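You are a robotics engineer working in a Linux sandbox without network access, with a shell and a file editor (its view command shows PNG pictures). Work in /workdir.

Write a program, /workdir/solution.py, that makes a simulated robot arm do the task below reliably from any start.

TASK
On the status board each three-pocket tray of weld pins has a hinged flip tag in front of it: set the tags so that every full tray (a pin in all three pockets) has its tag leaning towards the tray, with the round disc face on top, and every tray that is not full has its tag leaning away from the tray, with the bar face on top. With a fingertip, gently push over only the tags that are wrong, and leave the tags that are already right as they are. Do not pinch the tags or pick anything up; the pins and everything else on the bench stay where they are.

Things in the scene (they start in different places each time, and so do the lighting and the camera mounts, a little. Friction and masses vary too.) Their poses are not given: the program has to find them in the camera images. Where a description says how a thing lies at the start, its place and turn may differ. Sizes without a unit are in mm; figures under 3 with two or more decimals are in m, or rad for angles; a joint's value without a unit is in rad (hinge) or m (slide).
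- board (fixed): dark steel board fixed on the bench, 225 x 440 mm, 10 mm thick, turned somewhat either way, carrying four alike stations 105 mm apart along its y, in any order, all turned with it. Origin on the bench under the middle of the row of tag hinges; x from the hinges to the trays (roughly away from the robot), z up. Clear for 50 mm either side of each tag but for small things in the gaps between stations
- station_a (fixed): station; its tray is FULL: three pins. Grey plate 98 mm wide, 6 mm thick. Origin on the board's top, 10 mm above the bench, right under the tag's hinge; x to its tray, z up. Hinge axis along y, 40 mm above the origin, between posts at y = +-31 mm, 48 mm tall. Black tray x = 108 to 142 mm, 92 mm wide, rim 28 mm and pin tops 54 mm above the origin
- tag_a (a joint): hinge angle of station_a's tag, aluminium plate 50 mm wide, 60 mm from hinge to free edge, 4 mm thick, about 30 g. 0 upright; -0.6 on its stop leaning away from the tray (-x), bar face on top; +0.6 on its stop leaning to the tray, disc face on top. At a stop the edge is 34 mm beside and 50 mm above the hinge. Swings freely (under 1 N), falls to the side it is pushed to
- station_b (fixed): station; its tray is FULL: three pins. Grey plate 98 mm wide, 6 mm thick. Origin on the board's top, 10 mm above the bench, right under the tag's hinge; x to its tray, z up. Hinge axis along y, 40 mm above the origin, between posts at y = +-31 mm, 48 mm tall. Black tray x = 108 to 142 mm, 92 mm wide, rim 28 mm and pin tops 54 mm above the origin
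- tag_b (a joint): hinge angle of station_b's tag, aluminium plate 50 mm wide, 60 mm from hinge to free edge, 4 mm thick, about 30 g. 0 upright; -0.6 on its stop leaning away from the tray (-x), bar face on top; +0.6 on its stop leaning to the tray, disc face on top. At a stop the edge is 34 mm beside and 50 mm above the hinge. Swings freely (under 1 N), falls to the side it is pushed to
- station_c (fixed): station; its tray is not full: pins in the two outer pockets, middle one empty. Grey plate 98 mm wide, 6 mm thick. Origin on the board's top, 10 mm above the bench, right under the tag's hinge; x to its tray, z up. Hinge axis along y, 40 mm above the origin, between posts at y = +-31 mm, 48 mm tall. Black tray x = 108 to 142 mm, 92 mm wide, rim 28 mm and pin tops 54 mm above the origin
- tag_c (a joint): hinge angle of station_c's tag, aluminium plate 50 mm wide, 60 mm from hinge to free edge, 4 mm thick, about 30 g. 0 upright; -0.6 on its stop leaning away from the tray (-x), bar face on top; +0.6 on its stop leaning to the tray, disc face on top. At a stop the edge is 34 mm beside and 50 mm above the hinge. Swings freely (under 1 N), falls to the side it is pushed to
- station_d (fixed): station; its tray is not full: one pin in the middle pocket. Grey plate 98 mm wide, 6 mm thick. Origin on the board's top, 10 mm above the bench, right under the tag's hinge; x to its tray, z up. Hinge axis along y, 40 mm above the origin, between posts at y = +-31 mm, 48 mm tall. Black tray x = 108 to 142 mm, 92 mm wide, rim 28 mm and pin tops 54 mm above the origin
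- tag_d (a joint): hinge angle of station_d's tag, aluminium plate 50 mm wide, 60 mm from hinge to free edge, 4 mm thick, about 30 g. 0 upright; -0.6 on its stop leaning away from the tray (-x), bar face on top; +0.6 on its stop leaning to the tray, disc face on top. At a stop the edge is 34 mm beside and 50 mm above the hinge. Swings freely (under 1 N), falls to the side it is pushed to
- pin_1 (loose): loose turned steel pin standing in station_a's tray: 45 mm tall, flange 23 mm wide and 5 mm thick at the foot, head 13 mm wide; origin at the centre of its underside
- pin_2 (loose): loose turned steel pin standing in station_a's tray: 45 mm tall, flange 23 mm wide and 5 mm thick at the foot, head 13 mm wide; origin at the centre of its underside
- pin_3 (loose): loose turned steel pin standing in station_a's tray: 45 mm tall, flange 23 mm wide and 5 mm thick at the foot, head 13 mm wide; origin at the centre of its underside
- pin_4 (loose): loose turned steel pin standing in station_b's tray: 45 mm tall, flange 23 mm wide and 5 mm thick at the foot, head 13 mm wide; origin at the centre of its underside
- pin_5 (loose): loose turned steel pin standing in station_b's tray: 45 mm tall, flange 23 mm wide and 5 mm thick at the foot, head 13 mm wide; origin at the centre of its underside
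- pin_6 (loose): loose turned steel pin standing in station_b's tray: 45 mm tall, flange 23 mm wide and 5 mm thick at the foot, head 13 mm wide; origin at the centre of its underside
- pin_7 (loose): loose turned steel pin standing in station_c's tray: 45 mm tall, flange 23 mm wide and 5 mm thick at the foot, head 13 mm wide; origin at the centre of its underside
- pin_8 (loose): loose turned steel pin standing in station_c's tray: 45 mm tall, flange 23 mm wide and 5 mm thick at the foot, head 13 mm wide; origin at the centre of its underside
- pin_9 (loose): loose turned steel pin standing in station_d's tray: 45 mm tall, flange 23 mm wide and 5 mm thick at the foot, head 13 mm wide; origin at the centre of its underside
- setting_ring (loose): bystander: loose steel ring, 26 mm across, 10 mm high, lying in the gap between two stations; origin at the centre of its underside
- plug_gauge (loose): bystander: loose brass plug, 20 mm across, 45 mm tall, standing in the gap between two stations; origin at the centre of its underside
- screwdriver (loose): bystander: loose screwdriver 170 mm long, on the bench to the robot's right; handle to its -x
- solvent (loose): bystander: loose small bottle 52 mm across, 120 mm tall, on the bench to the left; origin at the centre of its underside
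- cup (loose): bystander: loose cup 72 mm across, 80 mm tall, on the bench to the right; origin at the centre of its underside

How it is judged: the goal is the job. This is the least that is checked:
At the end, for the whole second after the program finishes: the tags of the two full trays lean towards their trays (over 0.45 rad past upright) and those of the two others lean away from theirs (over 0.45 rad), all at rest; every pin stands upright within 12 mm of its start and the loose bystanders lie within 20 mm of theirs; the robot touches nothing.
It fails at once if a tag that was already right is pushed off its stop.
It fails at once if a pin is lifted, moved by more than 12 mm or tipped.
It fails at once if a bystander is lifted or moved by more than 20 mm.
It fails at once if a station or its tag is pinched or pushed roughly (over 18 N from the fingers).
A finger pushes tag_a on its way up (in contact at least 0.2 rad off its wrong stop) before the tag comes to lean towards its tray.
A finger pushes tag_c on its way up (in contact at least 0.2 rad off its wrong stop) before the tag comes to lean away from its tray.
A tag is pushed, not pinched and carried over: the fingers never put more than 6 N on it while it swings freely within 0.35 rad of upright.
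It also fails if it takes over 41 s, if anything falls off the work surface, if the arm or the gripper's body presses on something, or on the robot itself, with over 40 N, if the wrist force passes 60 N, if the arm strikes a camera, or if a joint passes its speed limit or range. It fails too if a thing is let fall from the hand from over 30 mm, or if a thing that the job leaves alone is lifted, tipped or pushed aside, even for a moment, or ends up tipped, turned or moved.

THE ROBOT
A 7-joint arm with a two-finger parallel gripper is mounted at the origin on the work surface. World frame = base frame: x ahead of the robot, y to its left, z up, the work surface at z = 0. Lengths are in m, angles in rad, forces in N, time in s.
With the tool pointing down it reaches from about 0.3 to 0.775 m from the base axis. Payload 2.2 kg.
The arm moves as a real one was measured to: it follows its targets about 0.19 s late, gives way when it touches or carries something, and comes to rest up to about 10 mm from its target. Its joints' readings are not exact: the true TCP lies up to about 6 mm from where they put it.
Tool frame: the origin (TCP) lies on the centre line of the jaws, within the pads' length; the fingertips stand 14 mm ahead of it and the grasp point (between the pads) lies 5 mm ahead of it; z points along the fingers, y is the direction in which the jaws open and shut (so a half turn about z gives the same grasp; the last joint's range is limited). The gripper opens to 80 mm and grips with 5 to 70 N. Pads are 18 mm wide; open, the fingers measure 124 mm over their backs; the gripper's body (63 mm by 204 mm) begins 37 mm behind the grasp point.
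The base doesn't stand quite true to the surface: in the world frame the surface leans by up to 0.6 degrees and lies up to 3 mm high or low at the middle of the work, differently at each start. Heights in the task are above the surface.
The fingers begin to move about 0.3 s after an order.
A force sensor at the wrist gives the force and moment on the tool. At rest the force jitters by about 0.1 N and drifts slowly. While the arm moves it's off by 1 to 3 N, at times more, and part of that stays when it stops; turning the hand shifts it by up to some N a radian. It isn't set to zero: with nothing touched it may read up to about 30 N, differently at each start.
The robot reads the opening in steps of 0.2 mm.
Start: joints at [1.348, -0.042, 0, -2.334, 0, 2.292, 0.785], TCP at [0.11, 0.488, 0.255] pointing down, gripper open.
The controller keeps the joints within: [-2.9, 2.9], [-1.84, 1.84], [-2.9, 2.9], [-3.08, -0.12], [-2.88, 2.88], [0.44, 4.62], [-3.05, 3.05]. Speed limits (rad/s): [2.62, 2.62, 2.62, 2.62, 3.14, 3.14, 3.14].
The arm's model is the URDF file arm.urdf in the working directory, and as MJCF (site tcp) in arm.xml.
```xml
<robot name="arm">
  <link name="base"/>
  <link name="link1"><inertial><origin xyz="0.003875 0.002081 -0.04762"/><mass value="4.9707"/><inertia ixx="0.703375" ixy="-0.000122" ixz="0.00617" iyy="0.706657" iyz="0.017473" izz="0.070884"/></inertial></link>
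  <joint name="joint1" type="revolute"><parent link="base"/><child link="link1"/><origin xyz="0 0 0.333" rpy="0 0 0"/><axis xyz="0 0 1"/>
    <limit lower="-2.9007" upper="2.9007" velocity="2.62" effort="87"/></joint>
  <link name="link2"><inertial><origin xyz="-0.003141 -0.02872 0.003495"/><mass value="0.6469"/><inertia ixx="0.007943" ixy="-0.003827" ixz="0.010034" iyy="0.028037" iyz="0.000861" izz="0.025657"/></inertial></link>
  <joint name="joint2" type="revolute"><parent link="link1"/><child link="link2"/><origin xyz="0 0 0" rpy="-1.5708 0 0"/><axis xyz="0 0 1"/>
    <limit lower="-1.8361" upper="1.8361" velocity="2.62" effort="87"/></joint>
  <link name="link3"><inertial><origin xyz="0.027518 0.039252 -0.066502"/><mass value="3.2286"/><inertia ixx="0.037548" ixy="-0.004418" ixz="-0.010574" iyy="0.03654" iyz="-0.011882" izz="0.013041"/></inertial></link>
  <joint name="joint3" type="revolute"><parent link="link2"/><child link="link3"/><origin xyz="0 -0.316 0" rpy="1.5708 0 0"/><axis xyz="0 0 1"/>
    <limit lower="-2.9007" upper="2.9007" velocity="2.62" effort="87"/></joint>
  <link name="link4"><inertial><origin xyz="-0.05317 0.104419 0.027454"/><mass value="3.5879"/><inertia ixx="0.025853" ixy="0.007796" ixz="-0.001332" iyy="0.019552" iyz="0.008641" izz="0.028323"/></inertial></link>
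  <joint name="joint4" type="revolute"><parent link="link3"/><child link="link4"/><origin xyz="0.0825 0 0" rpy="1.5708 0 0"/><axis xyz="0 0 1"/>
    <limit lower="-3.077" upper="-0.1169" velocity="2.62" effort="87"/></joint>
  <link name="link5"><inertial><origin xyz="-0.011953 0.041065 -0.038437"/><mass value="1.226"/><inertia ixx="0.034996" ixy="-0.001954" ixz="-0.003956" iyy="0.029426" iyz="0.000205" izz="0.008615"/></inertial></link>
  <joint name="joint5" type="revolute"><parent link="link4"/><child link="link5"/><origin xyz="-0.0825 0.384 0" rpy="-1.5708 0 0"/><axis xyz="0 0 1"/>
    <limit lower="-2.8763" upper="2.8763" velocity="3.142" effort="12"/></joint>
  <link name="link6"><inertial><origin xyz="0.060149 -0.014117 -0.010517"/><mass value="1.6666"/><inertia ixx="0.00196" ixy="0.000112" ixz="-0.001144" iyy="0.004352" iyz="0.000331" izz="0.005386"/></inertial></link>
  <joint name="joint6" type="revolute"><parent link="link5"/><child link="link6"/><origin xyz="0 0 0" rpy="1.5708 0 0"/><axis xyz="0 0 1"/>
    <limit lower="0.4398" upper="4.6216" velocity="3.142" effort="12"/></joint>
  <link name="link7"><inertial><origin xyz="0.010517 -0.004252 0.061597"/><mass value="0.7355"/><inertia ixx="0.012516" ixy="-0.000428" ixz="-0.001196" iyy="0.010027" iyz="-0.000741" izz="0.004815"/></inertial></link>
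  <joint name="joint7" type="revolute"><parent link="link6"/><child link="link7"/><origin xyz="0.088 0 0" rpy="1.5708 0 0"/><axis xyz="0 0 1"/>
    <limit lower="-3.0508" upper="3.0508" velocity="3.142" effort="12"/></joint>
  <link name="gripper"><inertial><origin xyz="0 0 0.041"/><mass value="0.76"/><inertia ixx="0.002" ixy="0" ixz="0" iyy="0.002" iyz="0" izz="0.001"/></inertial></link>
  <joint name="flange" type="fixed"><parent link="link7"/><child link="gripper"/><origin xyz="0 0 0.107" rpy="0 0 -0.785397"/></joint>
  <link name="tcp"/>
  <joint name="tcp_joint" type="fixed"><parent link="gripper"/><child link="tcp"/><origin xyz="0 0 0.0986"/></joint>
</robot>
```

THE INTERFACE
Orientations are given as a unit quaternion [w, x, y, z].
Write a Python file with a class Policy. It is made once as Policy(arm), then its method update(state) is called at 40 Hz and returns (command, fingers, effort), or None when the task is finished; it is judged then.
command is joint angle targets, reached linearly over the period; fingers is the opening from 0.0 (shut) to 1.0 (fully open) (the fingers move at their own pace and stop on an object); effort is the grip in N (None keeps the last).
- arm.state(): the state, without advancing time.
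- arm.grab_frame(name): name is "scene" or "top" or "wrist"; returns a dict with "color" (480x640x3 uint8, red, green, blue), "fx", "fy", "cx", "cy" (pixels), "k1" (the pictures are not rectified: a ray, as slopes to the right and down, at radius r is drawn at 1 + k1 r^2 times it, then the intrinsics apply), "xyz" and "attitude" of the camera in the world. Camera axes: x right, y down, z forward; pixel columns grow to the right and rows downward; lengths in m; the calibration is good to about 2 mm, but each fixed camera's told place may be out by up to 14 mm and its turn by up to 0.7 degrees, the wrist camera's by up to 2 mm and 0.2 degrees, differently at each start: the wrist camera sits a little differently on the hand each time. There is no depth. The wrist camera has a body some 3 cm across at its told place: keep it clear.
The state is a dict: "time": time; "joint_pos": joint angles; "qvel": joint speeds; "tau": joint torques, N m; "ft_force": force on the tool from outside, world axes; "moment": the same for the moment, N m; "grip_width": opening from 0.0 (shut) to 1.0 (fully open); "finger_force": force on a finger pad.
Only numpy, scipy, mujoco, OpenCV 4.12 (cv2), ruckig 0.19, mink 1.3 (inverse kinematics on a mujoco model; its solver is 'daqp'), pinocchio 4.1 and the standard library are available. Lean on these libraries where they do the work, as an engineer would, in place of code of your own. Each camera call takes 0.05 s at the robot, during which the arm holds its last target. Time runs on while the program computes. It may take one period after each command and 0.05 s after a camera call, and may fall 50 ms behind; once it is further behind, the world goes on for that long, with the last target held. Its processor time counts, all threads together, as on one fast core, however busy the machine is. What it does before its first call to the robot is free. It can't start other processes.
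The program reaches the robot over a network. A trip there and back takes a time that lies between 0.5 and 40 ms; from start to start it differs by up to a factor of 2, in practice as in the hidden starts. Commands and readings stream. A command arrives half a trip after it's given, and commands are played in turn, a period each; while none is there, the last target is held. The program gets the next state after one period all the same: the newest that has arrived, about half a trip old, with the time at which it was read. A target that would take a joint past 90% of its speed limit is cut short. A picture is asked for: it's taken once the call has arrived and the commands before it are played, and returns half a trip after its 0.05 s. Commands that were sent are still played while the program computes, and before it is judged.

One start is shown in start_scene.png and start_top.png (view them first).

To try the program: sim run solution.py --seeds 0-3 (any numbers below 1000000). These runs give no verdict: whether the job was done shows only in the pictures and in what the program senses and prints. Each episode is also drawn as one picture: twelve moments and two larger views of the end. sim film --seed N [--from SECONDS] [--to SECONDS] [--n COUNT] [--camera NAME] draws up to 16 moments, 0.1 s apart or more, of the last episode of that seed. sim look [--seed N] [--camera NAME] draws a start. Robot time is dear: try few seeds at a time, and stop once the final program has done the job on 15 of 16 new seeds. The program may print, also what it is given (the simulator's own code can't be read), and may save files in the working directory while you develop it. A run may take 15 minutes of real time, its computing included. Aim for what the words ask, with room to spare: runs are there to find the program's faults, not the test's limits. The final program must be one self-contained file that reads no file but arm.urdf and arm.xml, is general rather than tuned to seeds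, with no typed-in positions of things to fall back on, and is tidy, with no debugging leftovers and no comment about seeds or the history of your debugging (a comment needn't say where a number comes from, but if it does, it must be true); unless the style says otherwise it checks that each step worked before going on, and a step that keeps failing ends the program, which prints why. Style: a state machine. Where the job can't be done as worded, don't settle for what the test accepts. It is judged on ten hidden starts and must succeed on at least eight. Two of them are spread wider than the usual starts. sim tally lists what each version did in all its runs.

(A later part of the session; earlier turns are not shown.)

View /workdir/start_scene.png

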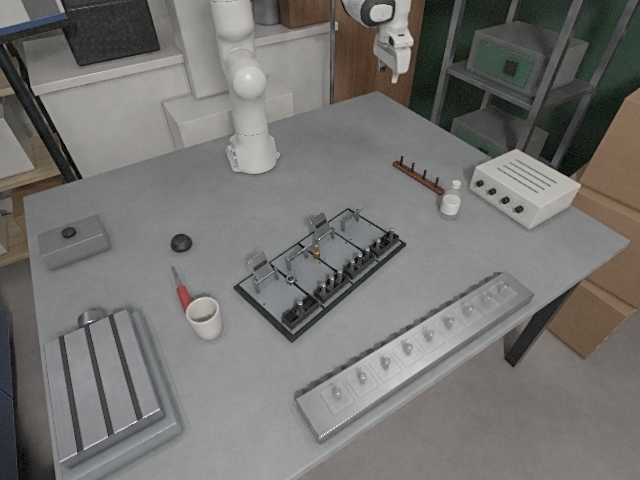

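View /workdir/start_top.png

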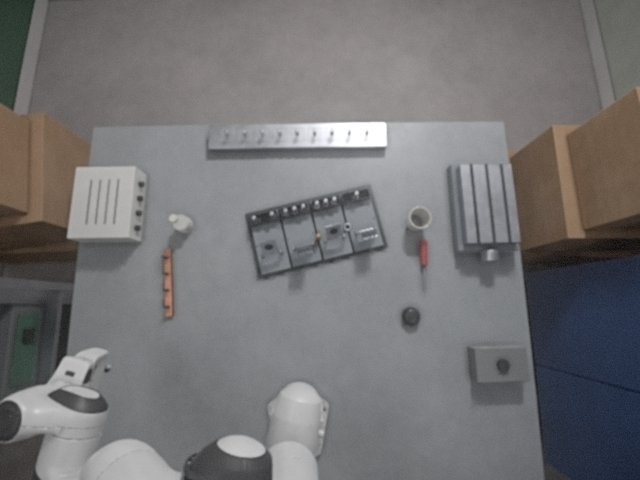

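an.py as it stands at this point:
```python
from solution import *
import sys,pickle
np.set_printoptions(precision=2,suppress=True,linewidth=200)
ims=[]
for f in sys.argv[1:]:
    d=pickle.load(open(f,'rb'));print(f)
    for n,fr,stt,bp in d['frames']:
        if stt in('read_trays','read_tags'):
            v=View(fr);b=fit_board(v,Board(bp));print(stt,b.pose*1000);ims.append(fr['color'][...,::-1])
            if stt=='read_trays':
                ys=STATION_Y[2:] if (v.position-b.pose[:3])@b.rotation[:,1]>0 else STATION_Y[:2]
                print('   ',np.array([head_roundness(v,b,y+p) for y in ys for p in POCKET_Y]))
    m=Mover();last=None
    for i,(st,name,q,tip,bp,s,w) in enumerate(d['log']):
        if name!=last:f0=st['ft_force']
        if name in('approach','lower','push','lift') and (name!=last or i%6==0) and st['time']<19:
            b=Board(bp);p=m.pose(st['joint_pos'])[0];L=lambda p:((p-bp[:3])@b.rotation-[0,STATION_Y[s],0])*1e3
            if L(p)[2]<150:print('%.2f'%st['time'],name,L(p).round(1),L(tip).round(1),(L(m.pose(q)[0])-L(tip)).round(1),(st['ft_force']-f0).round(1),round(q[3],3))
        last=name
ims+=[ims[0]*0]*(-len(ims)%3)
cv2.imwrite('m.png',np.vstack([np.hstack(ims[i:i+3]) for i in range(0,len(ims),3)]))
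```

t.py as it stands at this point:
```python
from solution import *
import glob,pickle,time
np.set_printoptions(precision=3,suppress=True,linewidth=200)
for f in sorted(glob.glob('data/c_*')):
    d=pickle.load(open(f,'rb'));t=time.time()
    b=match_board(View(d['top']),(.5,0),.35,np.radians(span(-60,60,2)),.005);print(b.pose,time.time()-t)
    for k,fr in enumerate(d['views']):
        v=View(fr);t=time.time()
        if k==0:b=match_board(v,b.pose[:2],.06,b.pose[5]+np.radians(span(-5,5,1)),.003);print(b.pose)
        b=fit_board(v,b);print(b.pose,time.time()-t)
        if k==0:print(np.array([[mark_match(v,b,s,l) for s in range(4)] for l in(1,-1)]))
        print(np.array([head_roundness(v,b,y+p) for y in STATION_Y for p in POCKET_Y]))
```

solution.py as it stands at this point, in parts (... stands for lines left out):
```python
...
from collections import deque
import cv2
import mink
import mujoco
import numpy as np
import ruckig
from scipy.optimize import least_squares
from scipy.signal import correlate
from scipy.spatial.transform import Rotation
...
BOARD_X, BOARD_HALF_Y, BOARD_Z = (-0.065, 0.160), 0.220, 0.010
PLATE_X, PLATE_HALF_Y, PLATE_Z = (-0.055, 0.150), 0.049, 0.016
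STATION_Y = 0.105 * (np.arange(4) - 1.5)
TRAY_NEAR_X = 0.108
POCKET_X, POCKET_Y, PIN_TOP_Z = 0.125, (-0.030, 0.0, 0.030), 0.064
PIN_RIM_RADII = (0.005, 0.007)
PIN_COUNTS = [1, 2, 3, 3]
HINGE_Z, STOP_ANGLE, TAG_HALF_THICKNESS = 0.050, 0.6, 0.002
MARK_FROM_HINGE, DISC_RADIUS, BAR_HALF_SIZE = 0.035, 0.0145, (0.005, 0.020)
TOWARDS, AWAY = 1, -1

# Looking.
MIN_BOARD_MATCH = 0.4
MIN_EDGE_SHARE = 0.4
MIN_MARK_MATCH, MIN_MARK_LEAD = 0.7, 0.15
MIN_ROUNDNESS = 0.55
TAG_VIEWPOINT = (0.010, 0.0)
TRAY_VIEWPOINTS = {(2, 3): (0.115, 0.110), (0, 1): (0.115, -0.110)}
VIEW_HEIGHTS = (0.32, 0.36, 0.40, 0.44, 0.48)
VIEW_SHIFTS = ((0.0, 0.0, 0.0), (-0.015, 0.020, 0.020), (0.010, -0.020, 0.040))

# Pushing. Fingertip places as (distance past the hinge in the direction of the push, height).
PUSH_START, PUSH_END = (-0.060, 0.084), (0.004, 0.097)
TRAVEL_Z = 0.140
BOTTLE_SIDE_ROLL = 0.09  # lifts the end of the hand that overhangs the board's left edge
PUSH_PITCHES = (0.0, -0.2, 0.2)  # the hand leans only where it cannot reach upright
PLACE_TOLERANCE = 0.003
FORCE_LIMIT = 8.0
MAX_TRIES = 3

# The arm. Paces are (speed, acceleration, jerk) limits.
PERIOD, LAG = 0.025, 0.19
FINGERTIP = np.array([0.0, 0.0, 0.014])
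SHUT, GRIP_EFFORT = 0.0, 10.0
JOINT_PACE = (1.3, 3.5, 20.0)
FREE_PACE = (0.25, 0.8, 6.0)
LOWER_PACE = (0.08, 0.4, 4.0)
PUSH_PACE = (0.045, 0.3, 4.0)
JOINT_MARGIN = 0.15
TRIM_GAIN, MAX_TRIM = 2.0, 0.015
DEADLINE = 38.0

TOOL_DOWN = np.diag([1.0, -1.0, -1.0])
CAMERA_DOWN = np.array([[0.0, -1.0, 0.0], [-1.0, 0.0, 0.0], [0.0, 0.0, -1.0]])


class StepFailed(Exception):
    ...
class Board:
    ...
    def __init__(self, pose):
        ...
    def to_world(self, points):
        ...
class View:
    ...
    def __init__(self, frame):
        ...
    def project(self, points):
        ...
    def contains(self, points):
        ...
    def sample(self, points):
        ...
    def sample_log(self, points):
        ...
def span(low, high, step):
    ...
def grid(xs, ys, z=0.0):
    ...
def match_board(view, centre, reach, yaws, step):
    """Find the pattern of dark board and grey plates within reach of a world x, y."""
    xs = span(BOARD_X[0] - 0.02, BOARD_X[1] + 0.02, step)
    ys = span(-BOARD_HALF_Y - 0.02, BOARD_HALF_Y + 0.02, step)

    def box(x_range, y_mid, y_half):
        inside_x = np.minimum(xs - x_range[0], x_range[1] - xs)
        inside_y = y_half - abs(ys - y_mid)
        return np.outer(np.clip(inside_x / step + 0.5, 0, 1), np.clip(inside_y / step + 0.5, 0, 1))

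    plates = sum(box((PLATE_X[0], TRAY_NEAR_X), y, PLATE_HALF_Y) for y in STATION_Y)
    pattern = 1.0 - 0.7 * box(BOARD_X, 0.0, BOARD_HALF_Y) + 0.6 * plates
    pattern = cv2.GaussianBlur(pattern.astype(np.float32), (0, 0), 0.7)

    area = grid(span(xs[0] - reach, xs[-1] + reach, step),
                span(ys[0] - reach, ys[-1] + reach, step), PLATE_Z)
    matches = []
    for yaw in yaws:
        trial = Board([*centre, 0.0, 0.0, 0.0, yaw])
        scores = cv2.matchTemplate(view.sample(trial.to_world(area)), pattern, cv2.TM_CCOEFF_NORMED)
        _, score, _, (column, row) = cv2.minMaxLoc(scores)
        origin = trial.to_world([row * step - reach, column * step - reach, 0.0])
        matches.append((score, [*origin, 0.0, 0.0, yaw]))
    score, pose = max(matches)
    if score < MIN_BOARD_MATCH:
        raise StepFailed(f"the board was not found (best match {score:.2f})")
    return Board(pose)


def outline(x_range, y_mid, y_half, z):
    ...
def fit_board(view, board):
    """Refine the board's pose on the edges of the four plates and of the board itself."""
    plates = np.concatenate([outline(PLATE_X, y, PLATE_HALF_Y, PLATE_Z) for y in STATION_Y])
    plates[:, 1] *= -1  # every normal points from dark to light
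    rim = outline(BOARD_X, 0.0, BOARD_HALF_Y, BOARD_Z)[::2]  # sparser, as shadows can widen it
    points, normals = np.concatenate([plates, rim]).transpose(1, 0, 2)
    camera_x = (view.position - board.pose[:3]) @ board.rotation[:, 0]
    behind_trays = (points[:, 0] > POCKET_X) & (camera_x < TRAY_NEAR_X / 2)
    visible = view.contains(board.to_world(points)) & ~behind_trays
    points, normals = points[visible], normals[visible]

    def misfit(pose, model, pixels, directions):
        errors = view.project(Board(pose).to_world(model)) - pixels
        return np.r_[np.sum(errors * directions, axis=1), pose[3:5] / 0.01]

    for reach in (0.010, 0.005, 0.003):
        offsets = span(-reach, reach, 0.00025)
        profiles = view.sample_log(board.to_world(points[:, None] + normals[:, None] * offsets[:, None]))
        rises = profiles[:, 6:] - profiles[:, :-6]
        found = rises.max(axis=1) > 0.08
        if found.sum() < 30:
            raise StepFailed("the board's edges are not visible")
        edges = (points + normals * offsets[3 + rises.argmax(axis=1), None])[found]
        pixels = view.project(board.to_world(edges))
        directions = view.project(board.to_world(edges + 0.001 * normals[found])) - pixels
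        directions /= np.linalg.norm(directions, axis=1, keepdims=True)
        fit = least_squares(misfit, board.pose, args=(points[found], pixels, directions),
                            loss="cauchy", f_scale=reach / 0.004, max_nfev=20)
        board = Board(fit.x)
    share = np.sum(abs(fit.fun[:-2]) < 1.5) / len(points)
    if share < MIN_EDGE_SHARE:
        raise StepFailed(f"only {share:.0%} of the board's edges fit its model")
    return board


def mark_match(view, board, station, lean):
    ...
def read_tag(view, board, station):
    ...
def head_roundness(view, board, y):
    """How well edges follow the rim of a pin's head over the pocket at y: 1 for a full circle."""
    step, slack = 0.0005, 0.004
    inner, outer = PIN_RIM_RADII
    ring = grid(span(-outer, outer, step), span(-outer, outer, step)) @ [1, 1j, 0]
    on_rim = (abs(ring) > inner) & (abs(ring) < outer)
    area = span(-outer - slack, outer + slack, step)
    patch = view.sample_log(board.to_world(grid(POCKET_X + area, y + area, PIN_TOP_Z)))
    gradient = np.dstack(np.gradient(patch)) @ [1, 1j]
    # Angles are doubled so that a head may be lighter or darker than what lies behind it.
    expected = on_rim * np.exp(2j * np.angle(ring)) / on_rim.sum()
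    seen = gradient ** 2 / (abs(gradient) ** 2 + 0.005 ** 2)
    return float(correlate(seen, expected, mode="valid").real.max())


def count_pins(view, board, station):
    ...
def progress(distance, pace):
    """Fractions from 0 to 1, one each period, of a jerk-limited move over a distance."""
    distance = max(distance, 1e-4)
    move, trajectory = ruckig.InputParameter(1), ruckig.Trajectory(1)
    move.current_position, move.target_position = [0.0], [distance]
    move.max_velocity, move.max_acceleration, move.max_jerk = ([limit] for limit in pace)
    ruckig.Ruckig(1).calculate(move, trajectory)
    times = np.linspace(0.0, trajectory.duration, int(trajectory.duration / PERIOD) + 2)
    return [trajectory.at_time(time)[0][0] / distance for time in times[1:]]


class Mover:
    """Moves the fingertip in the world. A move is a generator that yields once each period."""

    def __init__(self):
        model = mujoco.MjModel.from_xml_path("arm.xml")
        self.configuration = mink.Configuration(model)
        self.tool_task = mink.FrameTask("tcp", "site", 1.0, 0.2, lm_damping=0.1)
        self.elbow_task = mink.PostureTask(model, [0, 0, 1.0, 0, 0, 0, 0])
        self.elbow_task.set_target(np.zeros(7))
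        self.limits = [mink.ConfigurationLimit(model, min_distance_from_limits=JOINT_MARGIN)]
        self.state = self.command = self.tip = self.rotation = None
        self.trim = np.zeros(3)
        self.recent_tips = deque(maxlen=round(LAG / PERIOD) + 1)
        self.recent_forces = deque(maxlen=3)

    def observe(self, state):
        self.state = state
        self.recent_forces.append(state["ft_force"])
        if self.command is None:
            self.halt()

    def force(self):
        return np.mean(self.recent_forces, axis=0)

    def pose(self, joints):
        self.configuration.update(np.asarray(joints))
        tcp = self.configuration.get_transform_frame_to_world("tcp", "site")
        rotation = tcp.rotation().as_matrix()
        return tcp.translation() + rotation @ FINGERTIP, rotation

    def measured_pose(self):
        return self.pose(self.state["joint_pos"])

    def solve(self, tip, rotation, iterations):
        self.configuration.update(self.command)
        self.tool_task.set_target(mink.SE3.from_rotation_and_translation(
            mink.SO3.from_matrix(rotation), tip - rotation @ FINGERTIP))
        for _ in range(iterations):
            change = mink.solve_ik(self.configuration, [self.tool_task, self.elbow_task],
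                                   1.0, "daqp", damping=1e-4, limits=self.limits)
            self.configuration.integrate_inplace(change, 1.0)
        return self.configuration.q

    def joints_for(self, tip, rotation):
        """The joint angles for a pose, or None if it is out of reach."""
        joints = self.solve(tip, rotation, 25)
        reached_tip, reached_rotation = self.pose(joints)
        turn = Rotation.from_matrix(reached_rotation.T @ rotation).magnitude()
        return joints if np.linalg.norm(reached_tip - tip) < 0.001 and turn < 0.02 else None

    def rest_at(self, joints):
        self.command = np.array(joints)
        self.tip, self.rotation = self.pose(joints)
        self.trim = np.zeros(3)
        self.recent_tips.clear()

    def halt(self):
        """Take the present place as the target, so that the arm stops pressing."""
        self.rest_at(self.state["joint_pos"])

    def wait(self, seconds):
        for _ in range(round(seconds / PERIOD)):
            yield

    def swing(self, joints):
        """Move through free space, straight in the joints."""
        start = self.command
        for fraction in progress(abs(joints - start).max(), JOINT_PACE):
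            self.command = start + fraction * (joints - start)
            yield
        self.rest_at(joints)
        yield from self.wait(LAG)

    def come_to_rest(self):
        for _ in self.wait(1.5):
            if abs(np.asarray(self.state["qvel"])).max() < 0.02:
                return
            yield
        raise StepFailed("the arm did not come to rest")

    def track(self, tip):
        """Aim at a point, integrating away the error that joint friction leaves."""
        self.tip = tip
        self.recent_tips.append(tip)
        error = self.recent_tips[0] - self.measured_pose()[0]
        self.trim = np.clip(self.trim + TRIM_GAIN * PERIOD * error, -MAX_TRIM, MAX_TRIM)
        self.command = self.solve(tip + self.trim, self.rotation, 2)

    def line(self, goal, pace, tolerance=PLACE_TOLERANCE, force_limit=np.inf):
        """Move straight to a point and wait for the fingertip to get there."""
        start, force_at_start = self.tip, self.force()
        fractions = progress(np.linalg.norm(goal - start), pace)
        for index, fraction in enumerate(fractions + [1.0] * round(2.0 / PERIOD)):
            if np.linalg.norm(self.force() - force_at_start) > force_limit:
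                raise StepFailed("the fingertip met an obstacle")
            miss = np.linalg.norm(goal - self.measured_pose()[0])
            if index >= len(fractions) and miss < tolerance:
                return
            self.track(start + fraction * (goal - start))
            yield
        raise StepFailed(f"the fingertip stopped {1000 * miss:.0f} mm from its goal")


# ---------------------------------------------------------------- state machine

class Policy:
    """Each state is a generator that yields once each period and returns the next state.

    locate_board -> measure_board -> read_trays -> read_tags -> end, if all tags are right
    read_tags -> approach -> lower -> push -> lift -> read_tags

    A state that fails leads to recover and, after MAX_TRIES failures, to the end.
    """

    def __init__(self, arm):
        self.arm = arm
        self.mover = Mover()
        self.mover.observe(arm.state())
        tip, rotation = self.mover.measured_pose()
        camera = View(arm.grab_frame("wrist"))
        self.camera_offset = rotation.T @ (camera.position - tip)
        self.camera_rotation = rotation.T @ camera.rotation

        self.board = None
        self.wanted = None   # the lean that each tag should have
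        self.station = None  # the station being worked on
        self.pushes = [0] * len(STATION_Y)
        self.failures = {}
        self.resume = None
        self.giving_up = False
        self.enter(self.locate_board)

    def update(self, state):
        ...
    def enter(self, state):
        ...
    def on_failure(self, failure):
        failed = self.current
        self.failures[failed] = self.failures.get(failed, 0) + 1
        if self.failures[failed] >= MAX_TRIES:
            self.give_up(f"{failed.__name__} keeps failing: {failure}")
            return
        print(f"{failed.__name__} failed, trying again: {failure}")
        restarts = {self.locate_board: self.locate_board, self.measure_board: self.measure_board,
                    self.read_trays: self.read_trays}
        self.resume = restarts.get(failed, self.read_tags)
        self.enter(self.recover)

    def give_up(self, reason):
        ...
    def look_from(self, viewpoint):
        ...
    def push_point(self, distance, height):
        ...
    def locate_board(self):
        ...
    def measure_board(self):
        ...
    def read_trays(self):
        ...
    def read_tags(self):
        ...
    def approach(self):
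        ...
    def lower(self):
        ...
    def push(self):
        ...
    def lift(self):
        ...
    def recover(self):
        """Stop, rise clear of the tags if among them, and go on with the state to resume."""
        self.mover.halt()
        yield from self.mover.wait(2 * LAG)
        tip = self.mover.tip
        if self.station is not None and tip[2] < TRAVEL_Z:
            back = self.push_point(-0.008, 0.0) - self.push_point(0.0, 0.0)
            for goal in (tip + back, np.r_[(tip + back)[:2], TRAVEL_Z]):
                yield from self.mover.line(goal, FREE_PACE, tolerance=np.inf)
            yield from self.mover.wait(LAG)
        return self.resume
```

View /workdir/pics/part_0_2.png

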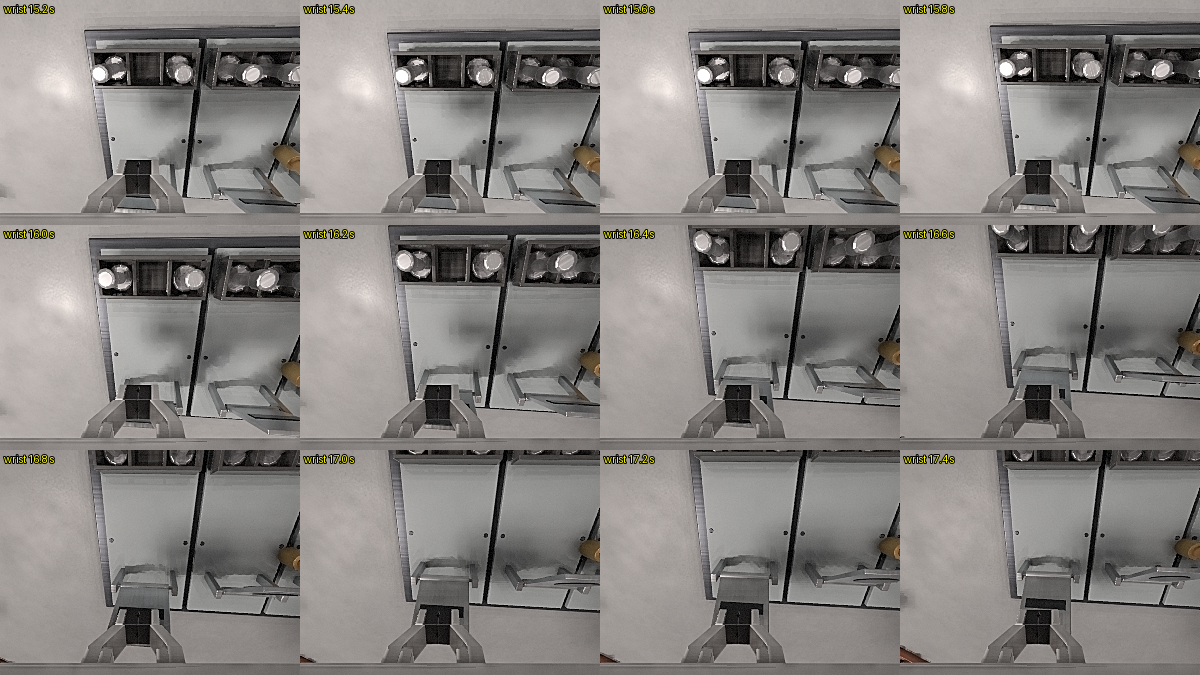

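```bash
cd /workdir; python - <<'E'
s=open('solution.py').read()
def R(a,b):
    global s
    assert a in s,a
    s=s.replace(a,b)
R("0.005 ** 2","FAINT_GRADIENT ** 2")
R("MIN_ROUNDNESS = 0.55","MIN_ROUNDNESS, FAINT_GRADIENT = 0.5, 0.04")
R("PLACE_TOLERANCE = 0.003","PLACE_TOLERANCE = 0.006")
R("(-0.060, 0.084), (0.004, 0.097)","(-0.063, 0.085), (0.007, 0.098)")
R("TRIM_GAIN, MAX_TRIM = 2.0","TRIM_GAIN, MAX_TRIM = 1.5")
R("PERIOD, LAG = 0.025, 0.19","PERIOD, LAG = 0.025, 0.25")
R("LOWER_PACE = (0.08","LOWER_PACE = (0.06")
R("""            back = self.push_point(-0.008, 0.0) - self.push_point(0.0, 0.0)
            for goal in (tip + back, np.r_[(tip + back)[:2], TRAVEL_Z]):
                yield from self.mover.line(goal, FREE_PACE, tolerance=np.inf)
""","""            yield from self.mover.line(np.r_[tip[:2], TRAVEL_Z], FREE_PACE, tolerance=np.inf)
""")
open('solution.py','w').write(s)
E
cat > an.py <<'E'
from solution import *
import solution,sys,pickle,re
np.set_printoptions(precision=2,suppress=True,linewidth=200)
ims=[]
for seed,f in re.findall(r'seed (\d+): .*?(data/r_\d+.pkl)',open(sys.argv[1]).read(),re.S):
    d=pickle.load(open(f,'rb'));P=[];M=[];I=[];sh=[]
    def probe(name,fn):
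        old=getattr(solution,name);setattr(solution,name,2)
        try:fn()
        except StepFailed as e:sh.append(re.search(r'[\d.]+',str(e))[0])
        setattr(solution,name,old)
    for n,fr,stt,bp in d['frames']:
        v=View(fr)
        if stt=='locate_board':probe('MIN_BOARD_MATCH',lambda:match_board(v,(.5,0),.35,np.radians(span(-60,60,2)),.005))
        if stt=='measure_board':probe('MIN_BOARD_MATCH',lambda:match_board(v,bp[:2],.06,bp[5]+np.radians(span(-5,5,1)),.003))
        if stt in('read_trays','read_tags'):
            b=fit_board(v,Board(bp));probe('MIN_EDGE_SHARE',lambda:fit_board(v,Board(bp)))
            if stt=='read_trays':
                ys=STATION_Y[2:] if (v.position-b.pose[:3])@b.rotation[:,1]>0 else STATION_Y[:2]
                P+=[head_roundness(v,b,y+p) for y in ys for p in POCKET_Y]
            else:M+=[sorted(mark_match(v,b,s,l) for l in(1,-1)) for s in range(4)]
        if stt in('measure_board','read_tags'):I.append(np.ascontiguousarray(fr['color'][40:350,:,::-1]))
    P=np.array(P);M=np.array(M);cv2.putText(I[0],seed,(5,25),0,.8,(0,0,255),2);ims.append(np.hstack([I[0],I[-1]]))
    print(seed,b.pose,'pins %.2f/%.2f marks %.2f/%.2f'%(P[P>.5].min(),P[P<.5].max(),M[:,1].min(),M[:,0].max()),*sh)
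    m=Mover();seg={}
    for st,name,q,tip,bp,s,w in d['log']:
        if name in('lower','push','lift'):
            p=((m.pose(st['joint_pos'])[0]-bp[:3])@Board(bp).rotation-[0,STATION_Y[s],0])*1e3*[w[s],1,1]
            seg.setdefault(s,{}).setdefault(name,[]).append(np.r_[p,st['ft_force']])
    for s,g in seg.items():
        lo,pu,li=[np.array(g[k]) for k in('lower','push','lift')];c=pu[np.argmax(pu[:,0]>-45)]
        print('   tag',s,'lower max x %.0f | z min %.0f contact y,z %.0f %.0f | end x %.0f | dF lower %.1f push %.1f'%(lo[lo[:,2]<110,0].max(),pu[:,2].min(),c[1],c[2],li[li[:,2]<105,0].max(),*[np.linalg.norm(a[:,3:]-a[0,3:],axis=1).max() for a in(lo,pu)]))
ims+=[ims[0]*0]*(len(ims)%2)
cv2.imwrite('m.png',cv2.resize(np.vstack([np.hstack(ims[i:i+2]) for i in range(0,len(ims),2)]),None,fx=.75,fy=.75,interpolation=cv2.INTER_AREA))
E
cat solution.py tail.py > dev.py; sim run dev.py --seeds 1,3,4,5 | tee o.txt; python an.py o.txt
```

View /workdir/m.png

```text
seed 1: ran (20.15 s, 0.09 s of it while the program computed)
  peaks (forces smoothed over 0.04 s; joint_speed as a share of its limit): {'wrist_N': 2.92, 'joint_speed': 0.52}
  printed:
    Pins in the trays, from right to left: [3, 2, 3, 1]
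    Wrong tags: [0, 1]
    Wrong tags: [1]
    Done: every tag matches its tray
    data/r_3136724.pkl
seed 3: ran (20.3 s, 0.12 s of it while the program computed)
  peaks (forces smoothed over 0.04 s; joint_speed as a share of its limit): {'wrist_N': 2.96, 'joint_speed': 0.51}
  printed:
    Pins in the trays, from right to left: [3, 1, 3, 2]
    Wrong tags: [2, 3]
    Wrong tags: [3]
    Done: every tag matches its tray
    data/r_3222562.pkl
seed 4: ran (20.33 s, 0.09 s of it while the program computed)
  peaks (forces smoothed over 0.04 s; joint_speed as a share of its limit): {'wrist_N': 2.82, 'joint_speed': 0.51}
  printed:
    Pins in the trays, from right to left: [3, 3, 2, 1]
    Wrong tags: [1, 2]
    Wrong tags: [2]
    Done: every tag matches its tray
    data/r_3134881.pkl
seed 5: ran (20.52 s, 0.12 s of it while the program computed)
  peaks (forces smoothed over 0.04 s; joint_speed as a share of its limit): {'wrist_N': 2.84, 'joint_speed': 0.52}
  printed:
    Pins in the trays, from right to left: [2, 3, 1, 3]
    Wrong tags: [0, 3]
    Wrong tags: [3]
    Done: every tag matches its tray
    data/r_3180559.pkl
seed 1 drawn, picture: /workdir/pics/film_12_1.png
seed 3 drawn, picture: /workdir/pics/film_12_3.png
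seed 4 drawn, picture: /workdir/pics/film_12_4.png
seed 5 drawn, picture: /workdir/pics/film_12_5.png
4 run
1 [ 0.46  0.09  0.   -0.01 -0.01  0.19] pins 0.76/0.31 marks 0.95/0.44 0.75 0.63 78 68 84 85 81
   tag 0 lower max x -65 | z min 85 contact y,z -1 89 | end x 9 | dF lower 1.3 push 1.8
   tag 1 lower max x -59 | z min 82 contact y,z 1 83 | end x 7 | dF lower 1.2 push 1.4
3 [ 0.6   0.06  0.   -0.01 -0.03  0.21] pins 0.79/0.29 marks 0.97/0.62 0.68 0.67 71 73 78 78 78
   tag 2 lower max x -65 | z min 85 contact y,z -0 89 | end x 10 | dF lower 1.2 push 1.5
   tag 3 lower max x -58 | z min 82 contact y,z -1 84 | end x 7 | dF lower 0.9 push 2.4
4 [ 0.56 -0.1   0.   -0.02 -0.01  0.03] pins 0.82/0.19 marks 0.97/0.42 0.78 0.72 72 76 86 84 89
   tag 1 lower max x -65 | z min 85 contact y,z -4 89 | end x 10 | dF lower 1.1 push 1.8
   tag 2 lower max x -58 | z min 82 contact y,z -1 84 | end x 7 | dF lower 1.4 push 1.4
5 [ 0.55 -0.07  0.   -0.   -0.01  0.05] pins 0.72/0.37 marks 0.96/0.41 0.81 0.68 72 76 82 80 81
   tag 0 lower max x -58 | z min 82 contact y,z -3 84 | end x 7 | dF lower 1.4 push 1.4
   tag 3 lower max x -65 | z min 85 contact y,z -0 89 | end x 10 | dF lower 1.1 push 1.8
```

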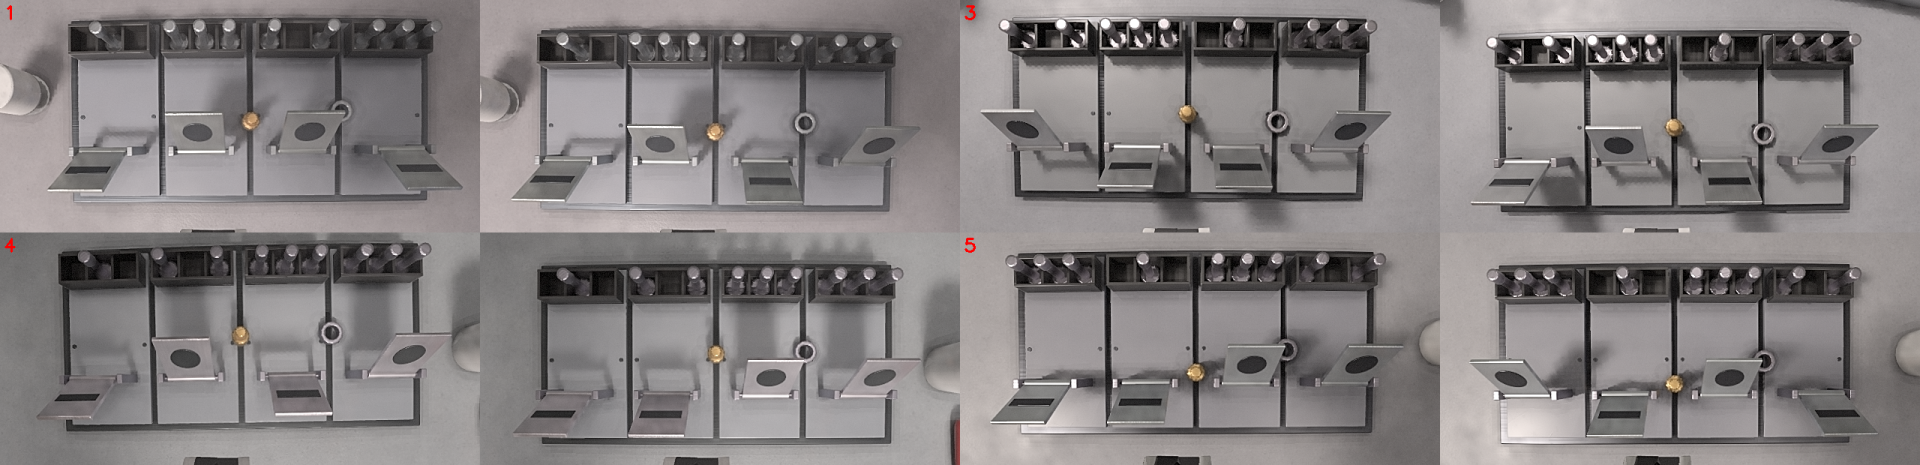

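```bash
cd /workdir; sed -i 's/MIN_MARK_MATCH, MIN_MARK_LEAD = 0.7, 0.15/MIN_MARK_MATCH, MIN_MARK_LEAD = 0.75, 0.08/' solution.py
for s in $(seq 20 43); do sim look --seed $s --camera top; done | awk '{print $2}' > l.txt
cat > t4.py <<'E'
from solution import *
import pickle,solution,re
fr=pickle.load(open('data/g_3136724.pkl','rb'))['top'];I=[]
for i,f in enumerate(open('l.txt').read().split()):
    im=cv2.imread(f);fr['color']=np.ascontiguousarray(im[...,::-1]);v=View(fr);a=((.47,-.055),.35,np.radians(span(-60,60,2)),.005)
    solution.MIN_BOARD_MATCH=.4;b=match_board(v,*a);solution.MIN_BOARD_MATCH=2
    c=v.project(b.to_world([[-.065,-.22,.01],[-.065,.22,.01],[.16,.22,.01],[.16,-.22,.01]])).round().astype(np.int32);sc=[]
    for k in(0,1):
        try:match_board(v,*a)
        except StepFailed as e:sc.append(str(e)[-5:-1])
        cv2.fillPoly(v.grey,[((c-c.mean(0))*1.1+c.mean(0)).astype(np.int32)],float(np.median(v.grey[200:330,200:420])))
    print(20+i,b.pose[[0,1,5]].round(2),sc)
    cv2.polylines(im,[c],True,(0,0,255));I.append(im[100:340,140:460])
cv2.imwrite('m.png',np.vstack([np.hstack(I[i:i+6]) for i in range(0,24,6)]))
E
python t4.py
```

View /workdir/m.png

```text
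20 [ 0.62 -0.03 -0.03] ['0.80', '0.55']
21 [ 0.42 -0.01 -0.03] ['0.66', '0.50']
22 [ 0.49  0.06 -0.17] ['0.59', '0.51']
23 [ 0.46 -0.01 -0.24] ['0.71', '0.48']
24 [ 0.44  0.08 -0.03] ['0.62', '0.48']
25 [ 0.61  0.   -0.03] ['0.71', '0.52']
26 [ 0.57  0.04 -0.17] ['0.74', '0.45']
27 [ 0.57  0.08 -0.14] ['0.66', '0.54']
28 [0.54 0.08 0.07] ['0.76', '0.51']
29 [ 0.42 -0.12  0.03] ['0.76', '0.53']
30 [0.47 0.07 0.42] ['0.75', '0.53']
31 [ 0.46 -0.08  0.07] ['0.78', '0.47']
32 [ 0.46  0.1  -0.1 ] ['0.69', '0.50']
33 [ 0.6   0.11 -0.24] ['0.67', '0.38']
34 [ 0.56  0.08 -0.38] ['0.78', '0.47']
35 [ 0.49  0.09 -0.03] ['0.61', '0.42']
36 [ 0.45  0.09 -0.1 ] ['0.65', '0.47']
37 [ 0.59  0.06 -0.07] ['0.82', '0.57']
38 [ 0.54  0.05 -0.21] ['0.73', '0.57']
39 [0.5  0.07 0.  ] ['0.71', '0.49']
40 [ 0.62  0.   -0.07] ['0.86', '0.58']
41 [ 0.5  -0.01  0.1 ] ['0.63', '0.36']
42 [ 0.47 -0.07  0.21] ['0.74', '0.61']
43 [0.51 0.   0.38] ['0.74', '0.43']
```

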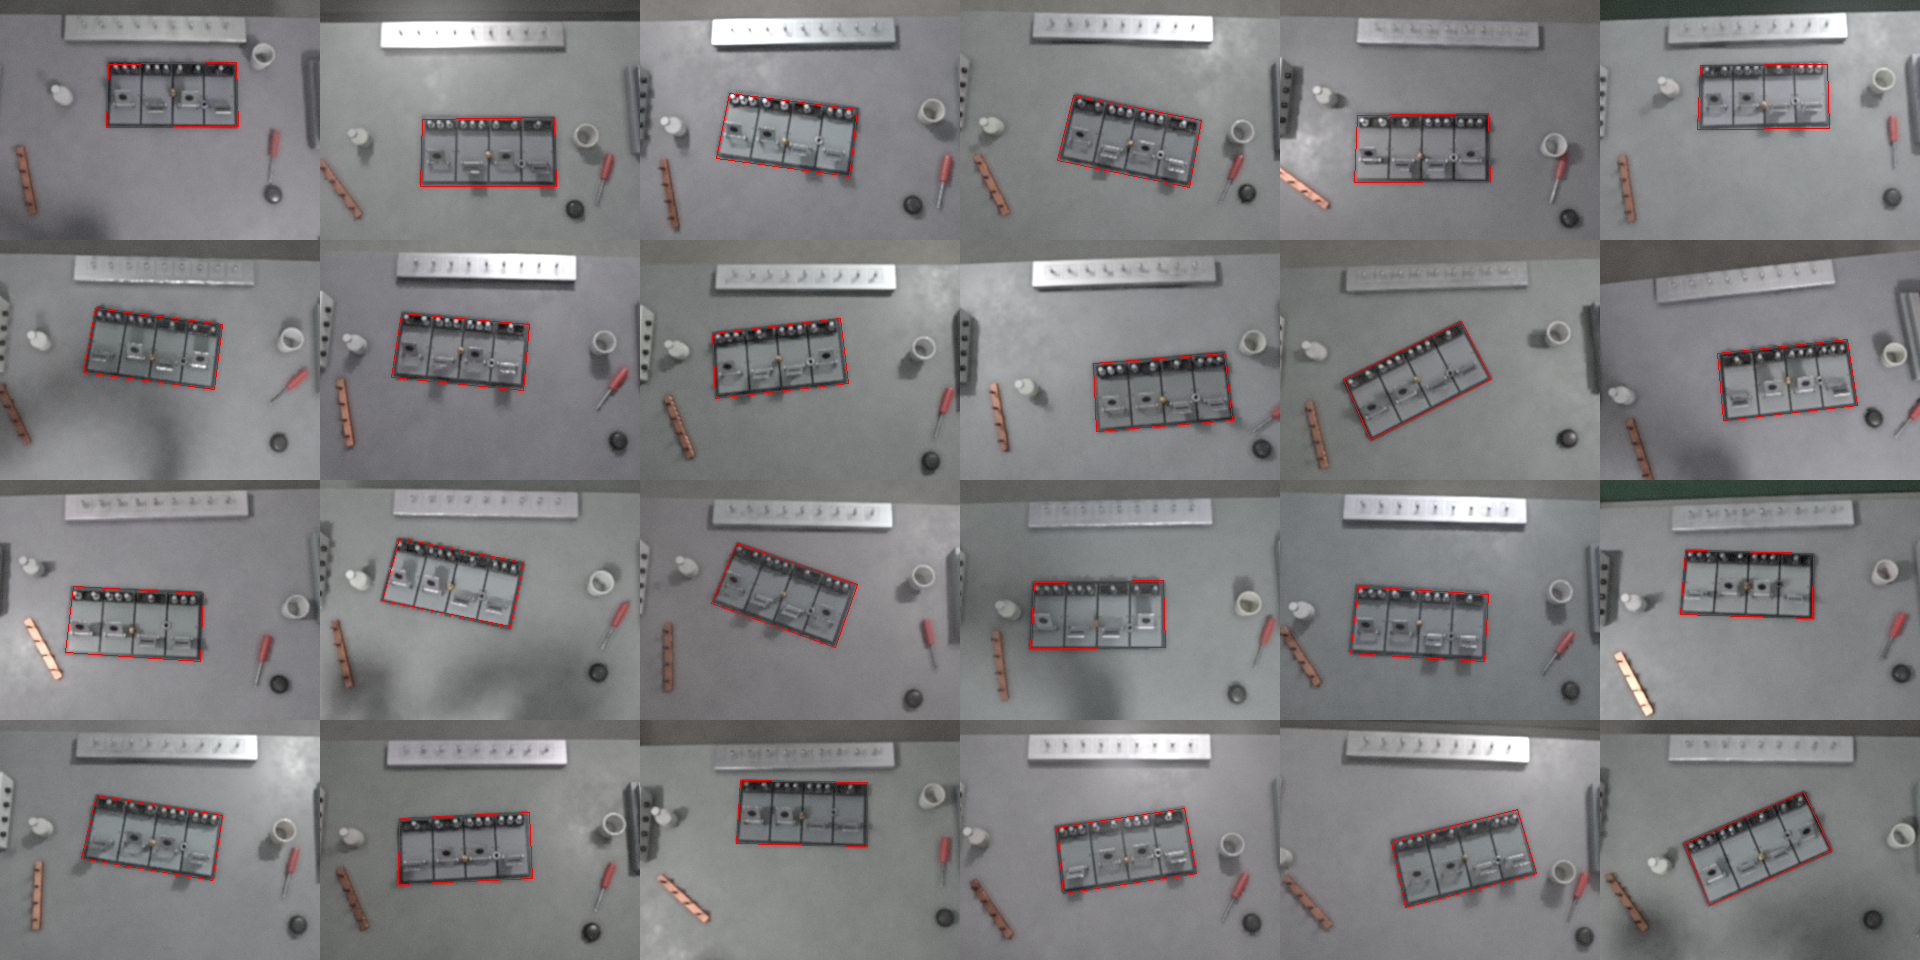

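```bash
cd /workdir; python - <<'E'
s=open('solution.py').read()
def R(a,b):
    global s
    assert a in s,a
    s=s.replace(a,b)
R("""    plates = sum(box(""","""    def detail(image):
        return image - cv2.GaussianBlur(image, (0, 0), 0.010 / step)

    plates = sum(box(""")
R("pattern = cv2.GaussianBlur(pattern.astype(np.float32), (0, 0), 0.7)","pattern = detail(cv2.GaussianBlur(pattern.astype(np.float32), (0, 0), 0.7))")
R("        scores = cv2.matchTemplate(view.sample(trial.to_world(area)), pattern, cv2.TM_CCOEFF_NORMED)","        picture = detail(view.sample_log(trial.to_world(area)))\n        scores = cv2.matchTemplate(picture, pattern, cv2.TM_CCOEFF_NORMED)")
open('solution.py','w').write(s)
E
python t4.py; python an.py o.txt | grep pins; python t.py | awk 'NF<12 && NF>5'
```

```text
20 [ 0.62 -0.03 -0.03] ['0.56', '0.35']
21 [ 0.43 -0.01 -0.03] ['0.60', '0.41']
22 [ 0.49  0.06 -0.17] ['0.47', '0.38']
23 [ 0.47 -0.01 -0.24] ['0.50', '0.34']
24 [ 0.44  0.08 -0.03] ['0.55', '0.36']
25 [ 0.62 -0.    0.  ] ['0.60', '0.38']
26 [ 0.57  0.04 -0.17] ['0.64', '0.35']
27 [ 0.57  0.08 -0.14] ['0.52', '0.36']
28 [0.54 0.08 0.07] ['0.62', '0.36']
29 [ 0.42 -0.12  0.03] ['0.55', '0.33']
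30 [0.47 0.07 0.42] ['0.60', '0.36']
31 [ 0.46 -0.08  0.07] ['0.56', '0.34']
32 [ 0.46  0.1  -0.07] ['0.45', '0.31']
1 [ 0.46  0.09  0.   -0.01 -0.01  0.19] pins 0.76/0.31 marks 0.95/0.44 0.57 0.46 78 68 84 85 81
3 [ 0.6   0.06  0.   -0.01 -0.03  0.21] pins 0.79/0.29 marks 0.97/0.62 0.59 0.43 71 73 78 78 78
4 [ 0.56 -0.1   0.   -0.02 -0.01  0.03] pins 0.82/0.19 marks 0.97/0.42 0.63 0.50 72 76 86 84 89
5 [ 0.55 -0.07  0.   -0.   -0.01  0.05] pins 0.72/0.37 marks 0.96/0.41 0.62 0.46 72 76 82 80 81
[0.441 0.106 0.    0.    0.    0.175] 0.1691889762878418
[0.456 0.088 0.    0.    0.    0.192]
[ 0.457  0.089  0.003 -0.005 -0.009  0.19 ] 0.03584432601928711
[ 0.458  0.086  0.002 -0.007 -0.005  0.189] 0.010976791381835938
[ 0.509 -0.042  0.     0.     0.    -0.419] 0.17331194877624512
[ 0.498 -0.044  0.     0.     0.    -0.401]
[ 0.5   -0.045  0.001  0.002 -0.008 -0.409] 0.032456159591674805
[ 0.499 -0.048  0.     0.001 -0.014 -0.41 ] 0.012203693389892578
[0.587 0.049 0.    0.    0.    0.209] 0.17917823791503906
[0.594 0.057 0.    0.    0.    0.227]
[ 0.596  0.058  0.002 -0.01  -0.023  0.214] 0.032646894454956055
[ 0.597  0.056  0.001 -0.01  -0.023  0.214] 0.011345386505126953
[ 0.558 -0.099  0.     0.     0.    -0.07 ] 0.18464088439941406
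[ 0.555 -0.102  0.     0.     0.    -0.035]
[ 0.555 -0.102  0.006 -0.003 -0.016 -0.037] 0.03431582450866699
[ 0.554 -0.104  0.005 -0.005 -0.012 -0.037] 0.01253509521484375
Traceback (most recent call last):
  File "/workdir/t4.py", line 6, in <module>
    solution.MIN_BOARD_MATCH=.4;b=match_board(v,*a);solution.MIN_BOARD_MATCH=2
                                  ~~~~~~~~~~~^^^^^^
  File "/workdir/solution.py", line 157, in match_board
    raise StepFailed(f"the board was not found (best match {score:.2f})")
solution.StepFailed: the board was not found (best match 0.37)
```

```bash
cd /workdir; python - <<'E'
s=open('solution.py').read()
def R(a,b):
    global s
    assert a in s,a
    s=s.replace(a,b)
R("""    def detail(image):
        return image - cv2.GaussianBlur(image, (0, 0), 0.010 / step)
""","""    def dark_strips(log_image):
        size = 2 * round(STRIP_WIDTH / step / 2) + 1
        depth = cv2.morphologyEx(log_image, cv2.MORPH_BLACKHAT, np.ones((size, size), np.uint8))
        return np.minimum(depth, STRIP_CONTRAST)
""")
R("detail(cv2.GaussianBlur(pattern.astype(np.float32), (0, 0), 0.7))","dark_strips(np.log(cv2.GaussianBlur(pattern.astype(np.float32), (0, 0), 0.7)))")
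R("detail(view","dark_strips(view")
R("MIN_BOARD_MATCH = 0.4\n","STRIP_WIDTH, STRIP_CONTRAST = 0.06, 0.4\nMIN_BOARD_MATCH = 0.4\n")
open('solution.py','w').write(s)
E
cat > t5.py <<'E'
from solution import *
import pickle,solution,glob
np.set_printoptions(precision=2,suppress=True,linewidth=200)
fr=pickle.load(open('data/g_3136724.pkl','rb'))['top']
def score(v,*a):
    solution.MIN_BOARD_MATCH=2
    try:match_board(v,*a)
    except StepFailed as e:solution.MIN_BOARD_MATCH=0;return float(str(e)[-5:-1])
W=[x for f in glob.glob('data/r_*') for x in pickle.load(open(f,'rb'))['frames'] if x[2]=='measure_board']
for solution.STRIP_WIDTH,solution.STRIP_CONTRAST in((.03,.3),(.07,.3),(.07,.5),(.09,.4)):
  S=[]
  for i,f in enumerate(open('l.txt').read().split()):
    fr['color']=np.ascontiguousarray(cv2.imread(f)[...,::-1]);v=View(fr);a=((.47,-.055),.35,np.radians(span(-60,60,2)),.005)
    s=score(v,*a);b=match_board(v,*a)
    c=v.project(b.to_world([[-.065,-.22,.01],[-.065,.22,.01],[.16,.22,.01],[.16,-.22,.01]]))
    cv2.fillPoly(v.grey,[((c-c.mean(0))*1.1+c.mean(0)).astype(np.int32)],float(np.median(v.grey[200:330,200:420])))
    S.append((s,score(v,*a)))
  S=np.array(S);print(solution.STRIP_WIDTH,solution.STRIP_CONTRAST,np.sort(S[:,0])[:4],np.sort(S[:,1])[-4:],[score(View(f),bp[:2],.06,bp[5]+np.radians(span(-5,5,1)),.003) for _,f,_,bp in W])
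E
python t5.py
```

```text
0.03 0.3 [0.39 0.39 0.41 0.44] [0.39 0.46 0.56 0.6 ] [0.3, 0.34, 0.34, 0.33, 0.41]
0.07 0.3 [0.55 0.64 0.65 0.66] [0.49 0.51 0.54 0.56] [0.62, 0.59, 0.58, 0.61, 0.58]
0.07 0.5 [0.63 0.7  0.72 0.72] [0.53 0.55 0.59 0.62] [0.67, 0.69, 0.66, 0.66, 0.63]
0.09 0.4 [0.59 0.67 0.7  0.7 ] [0.51 0.53 0.57 0.6 ] [0.63, 0.63, 0.61, 0.63, 0.6]
```

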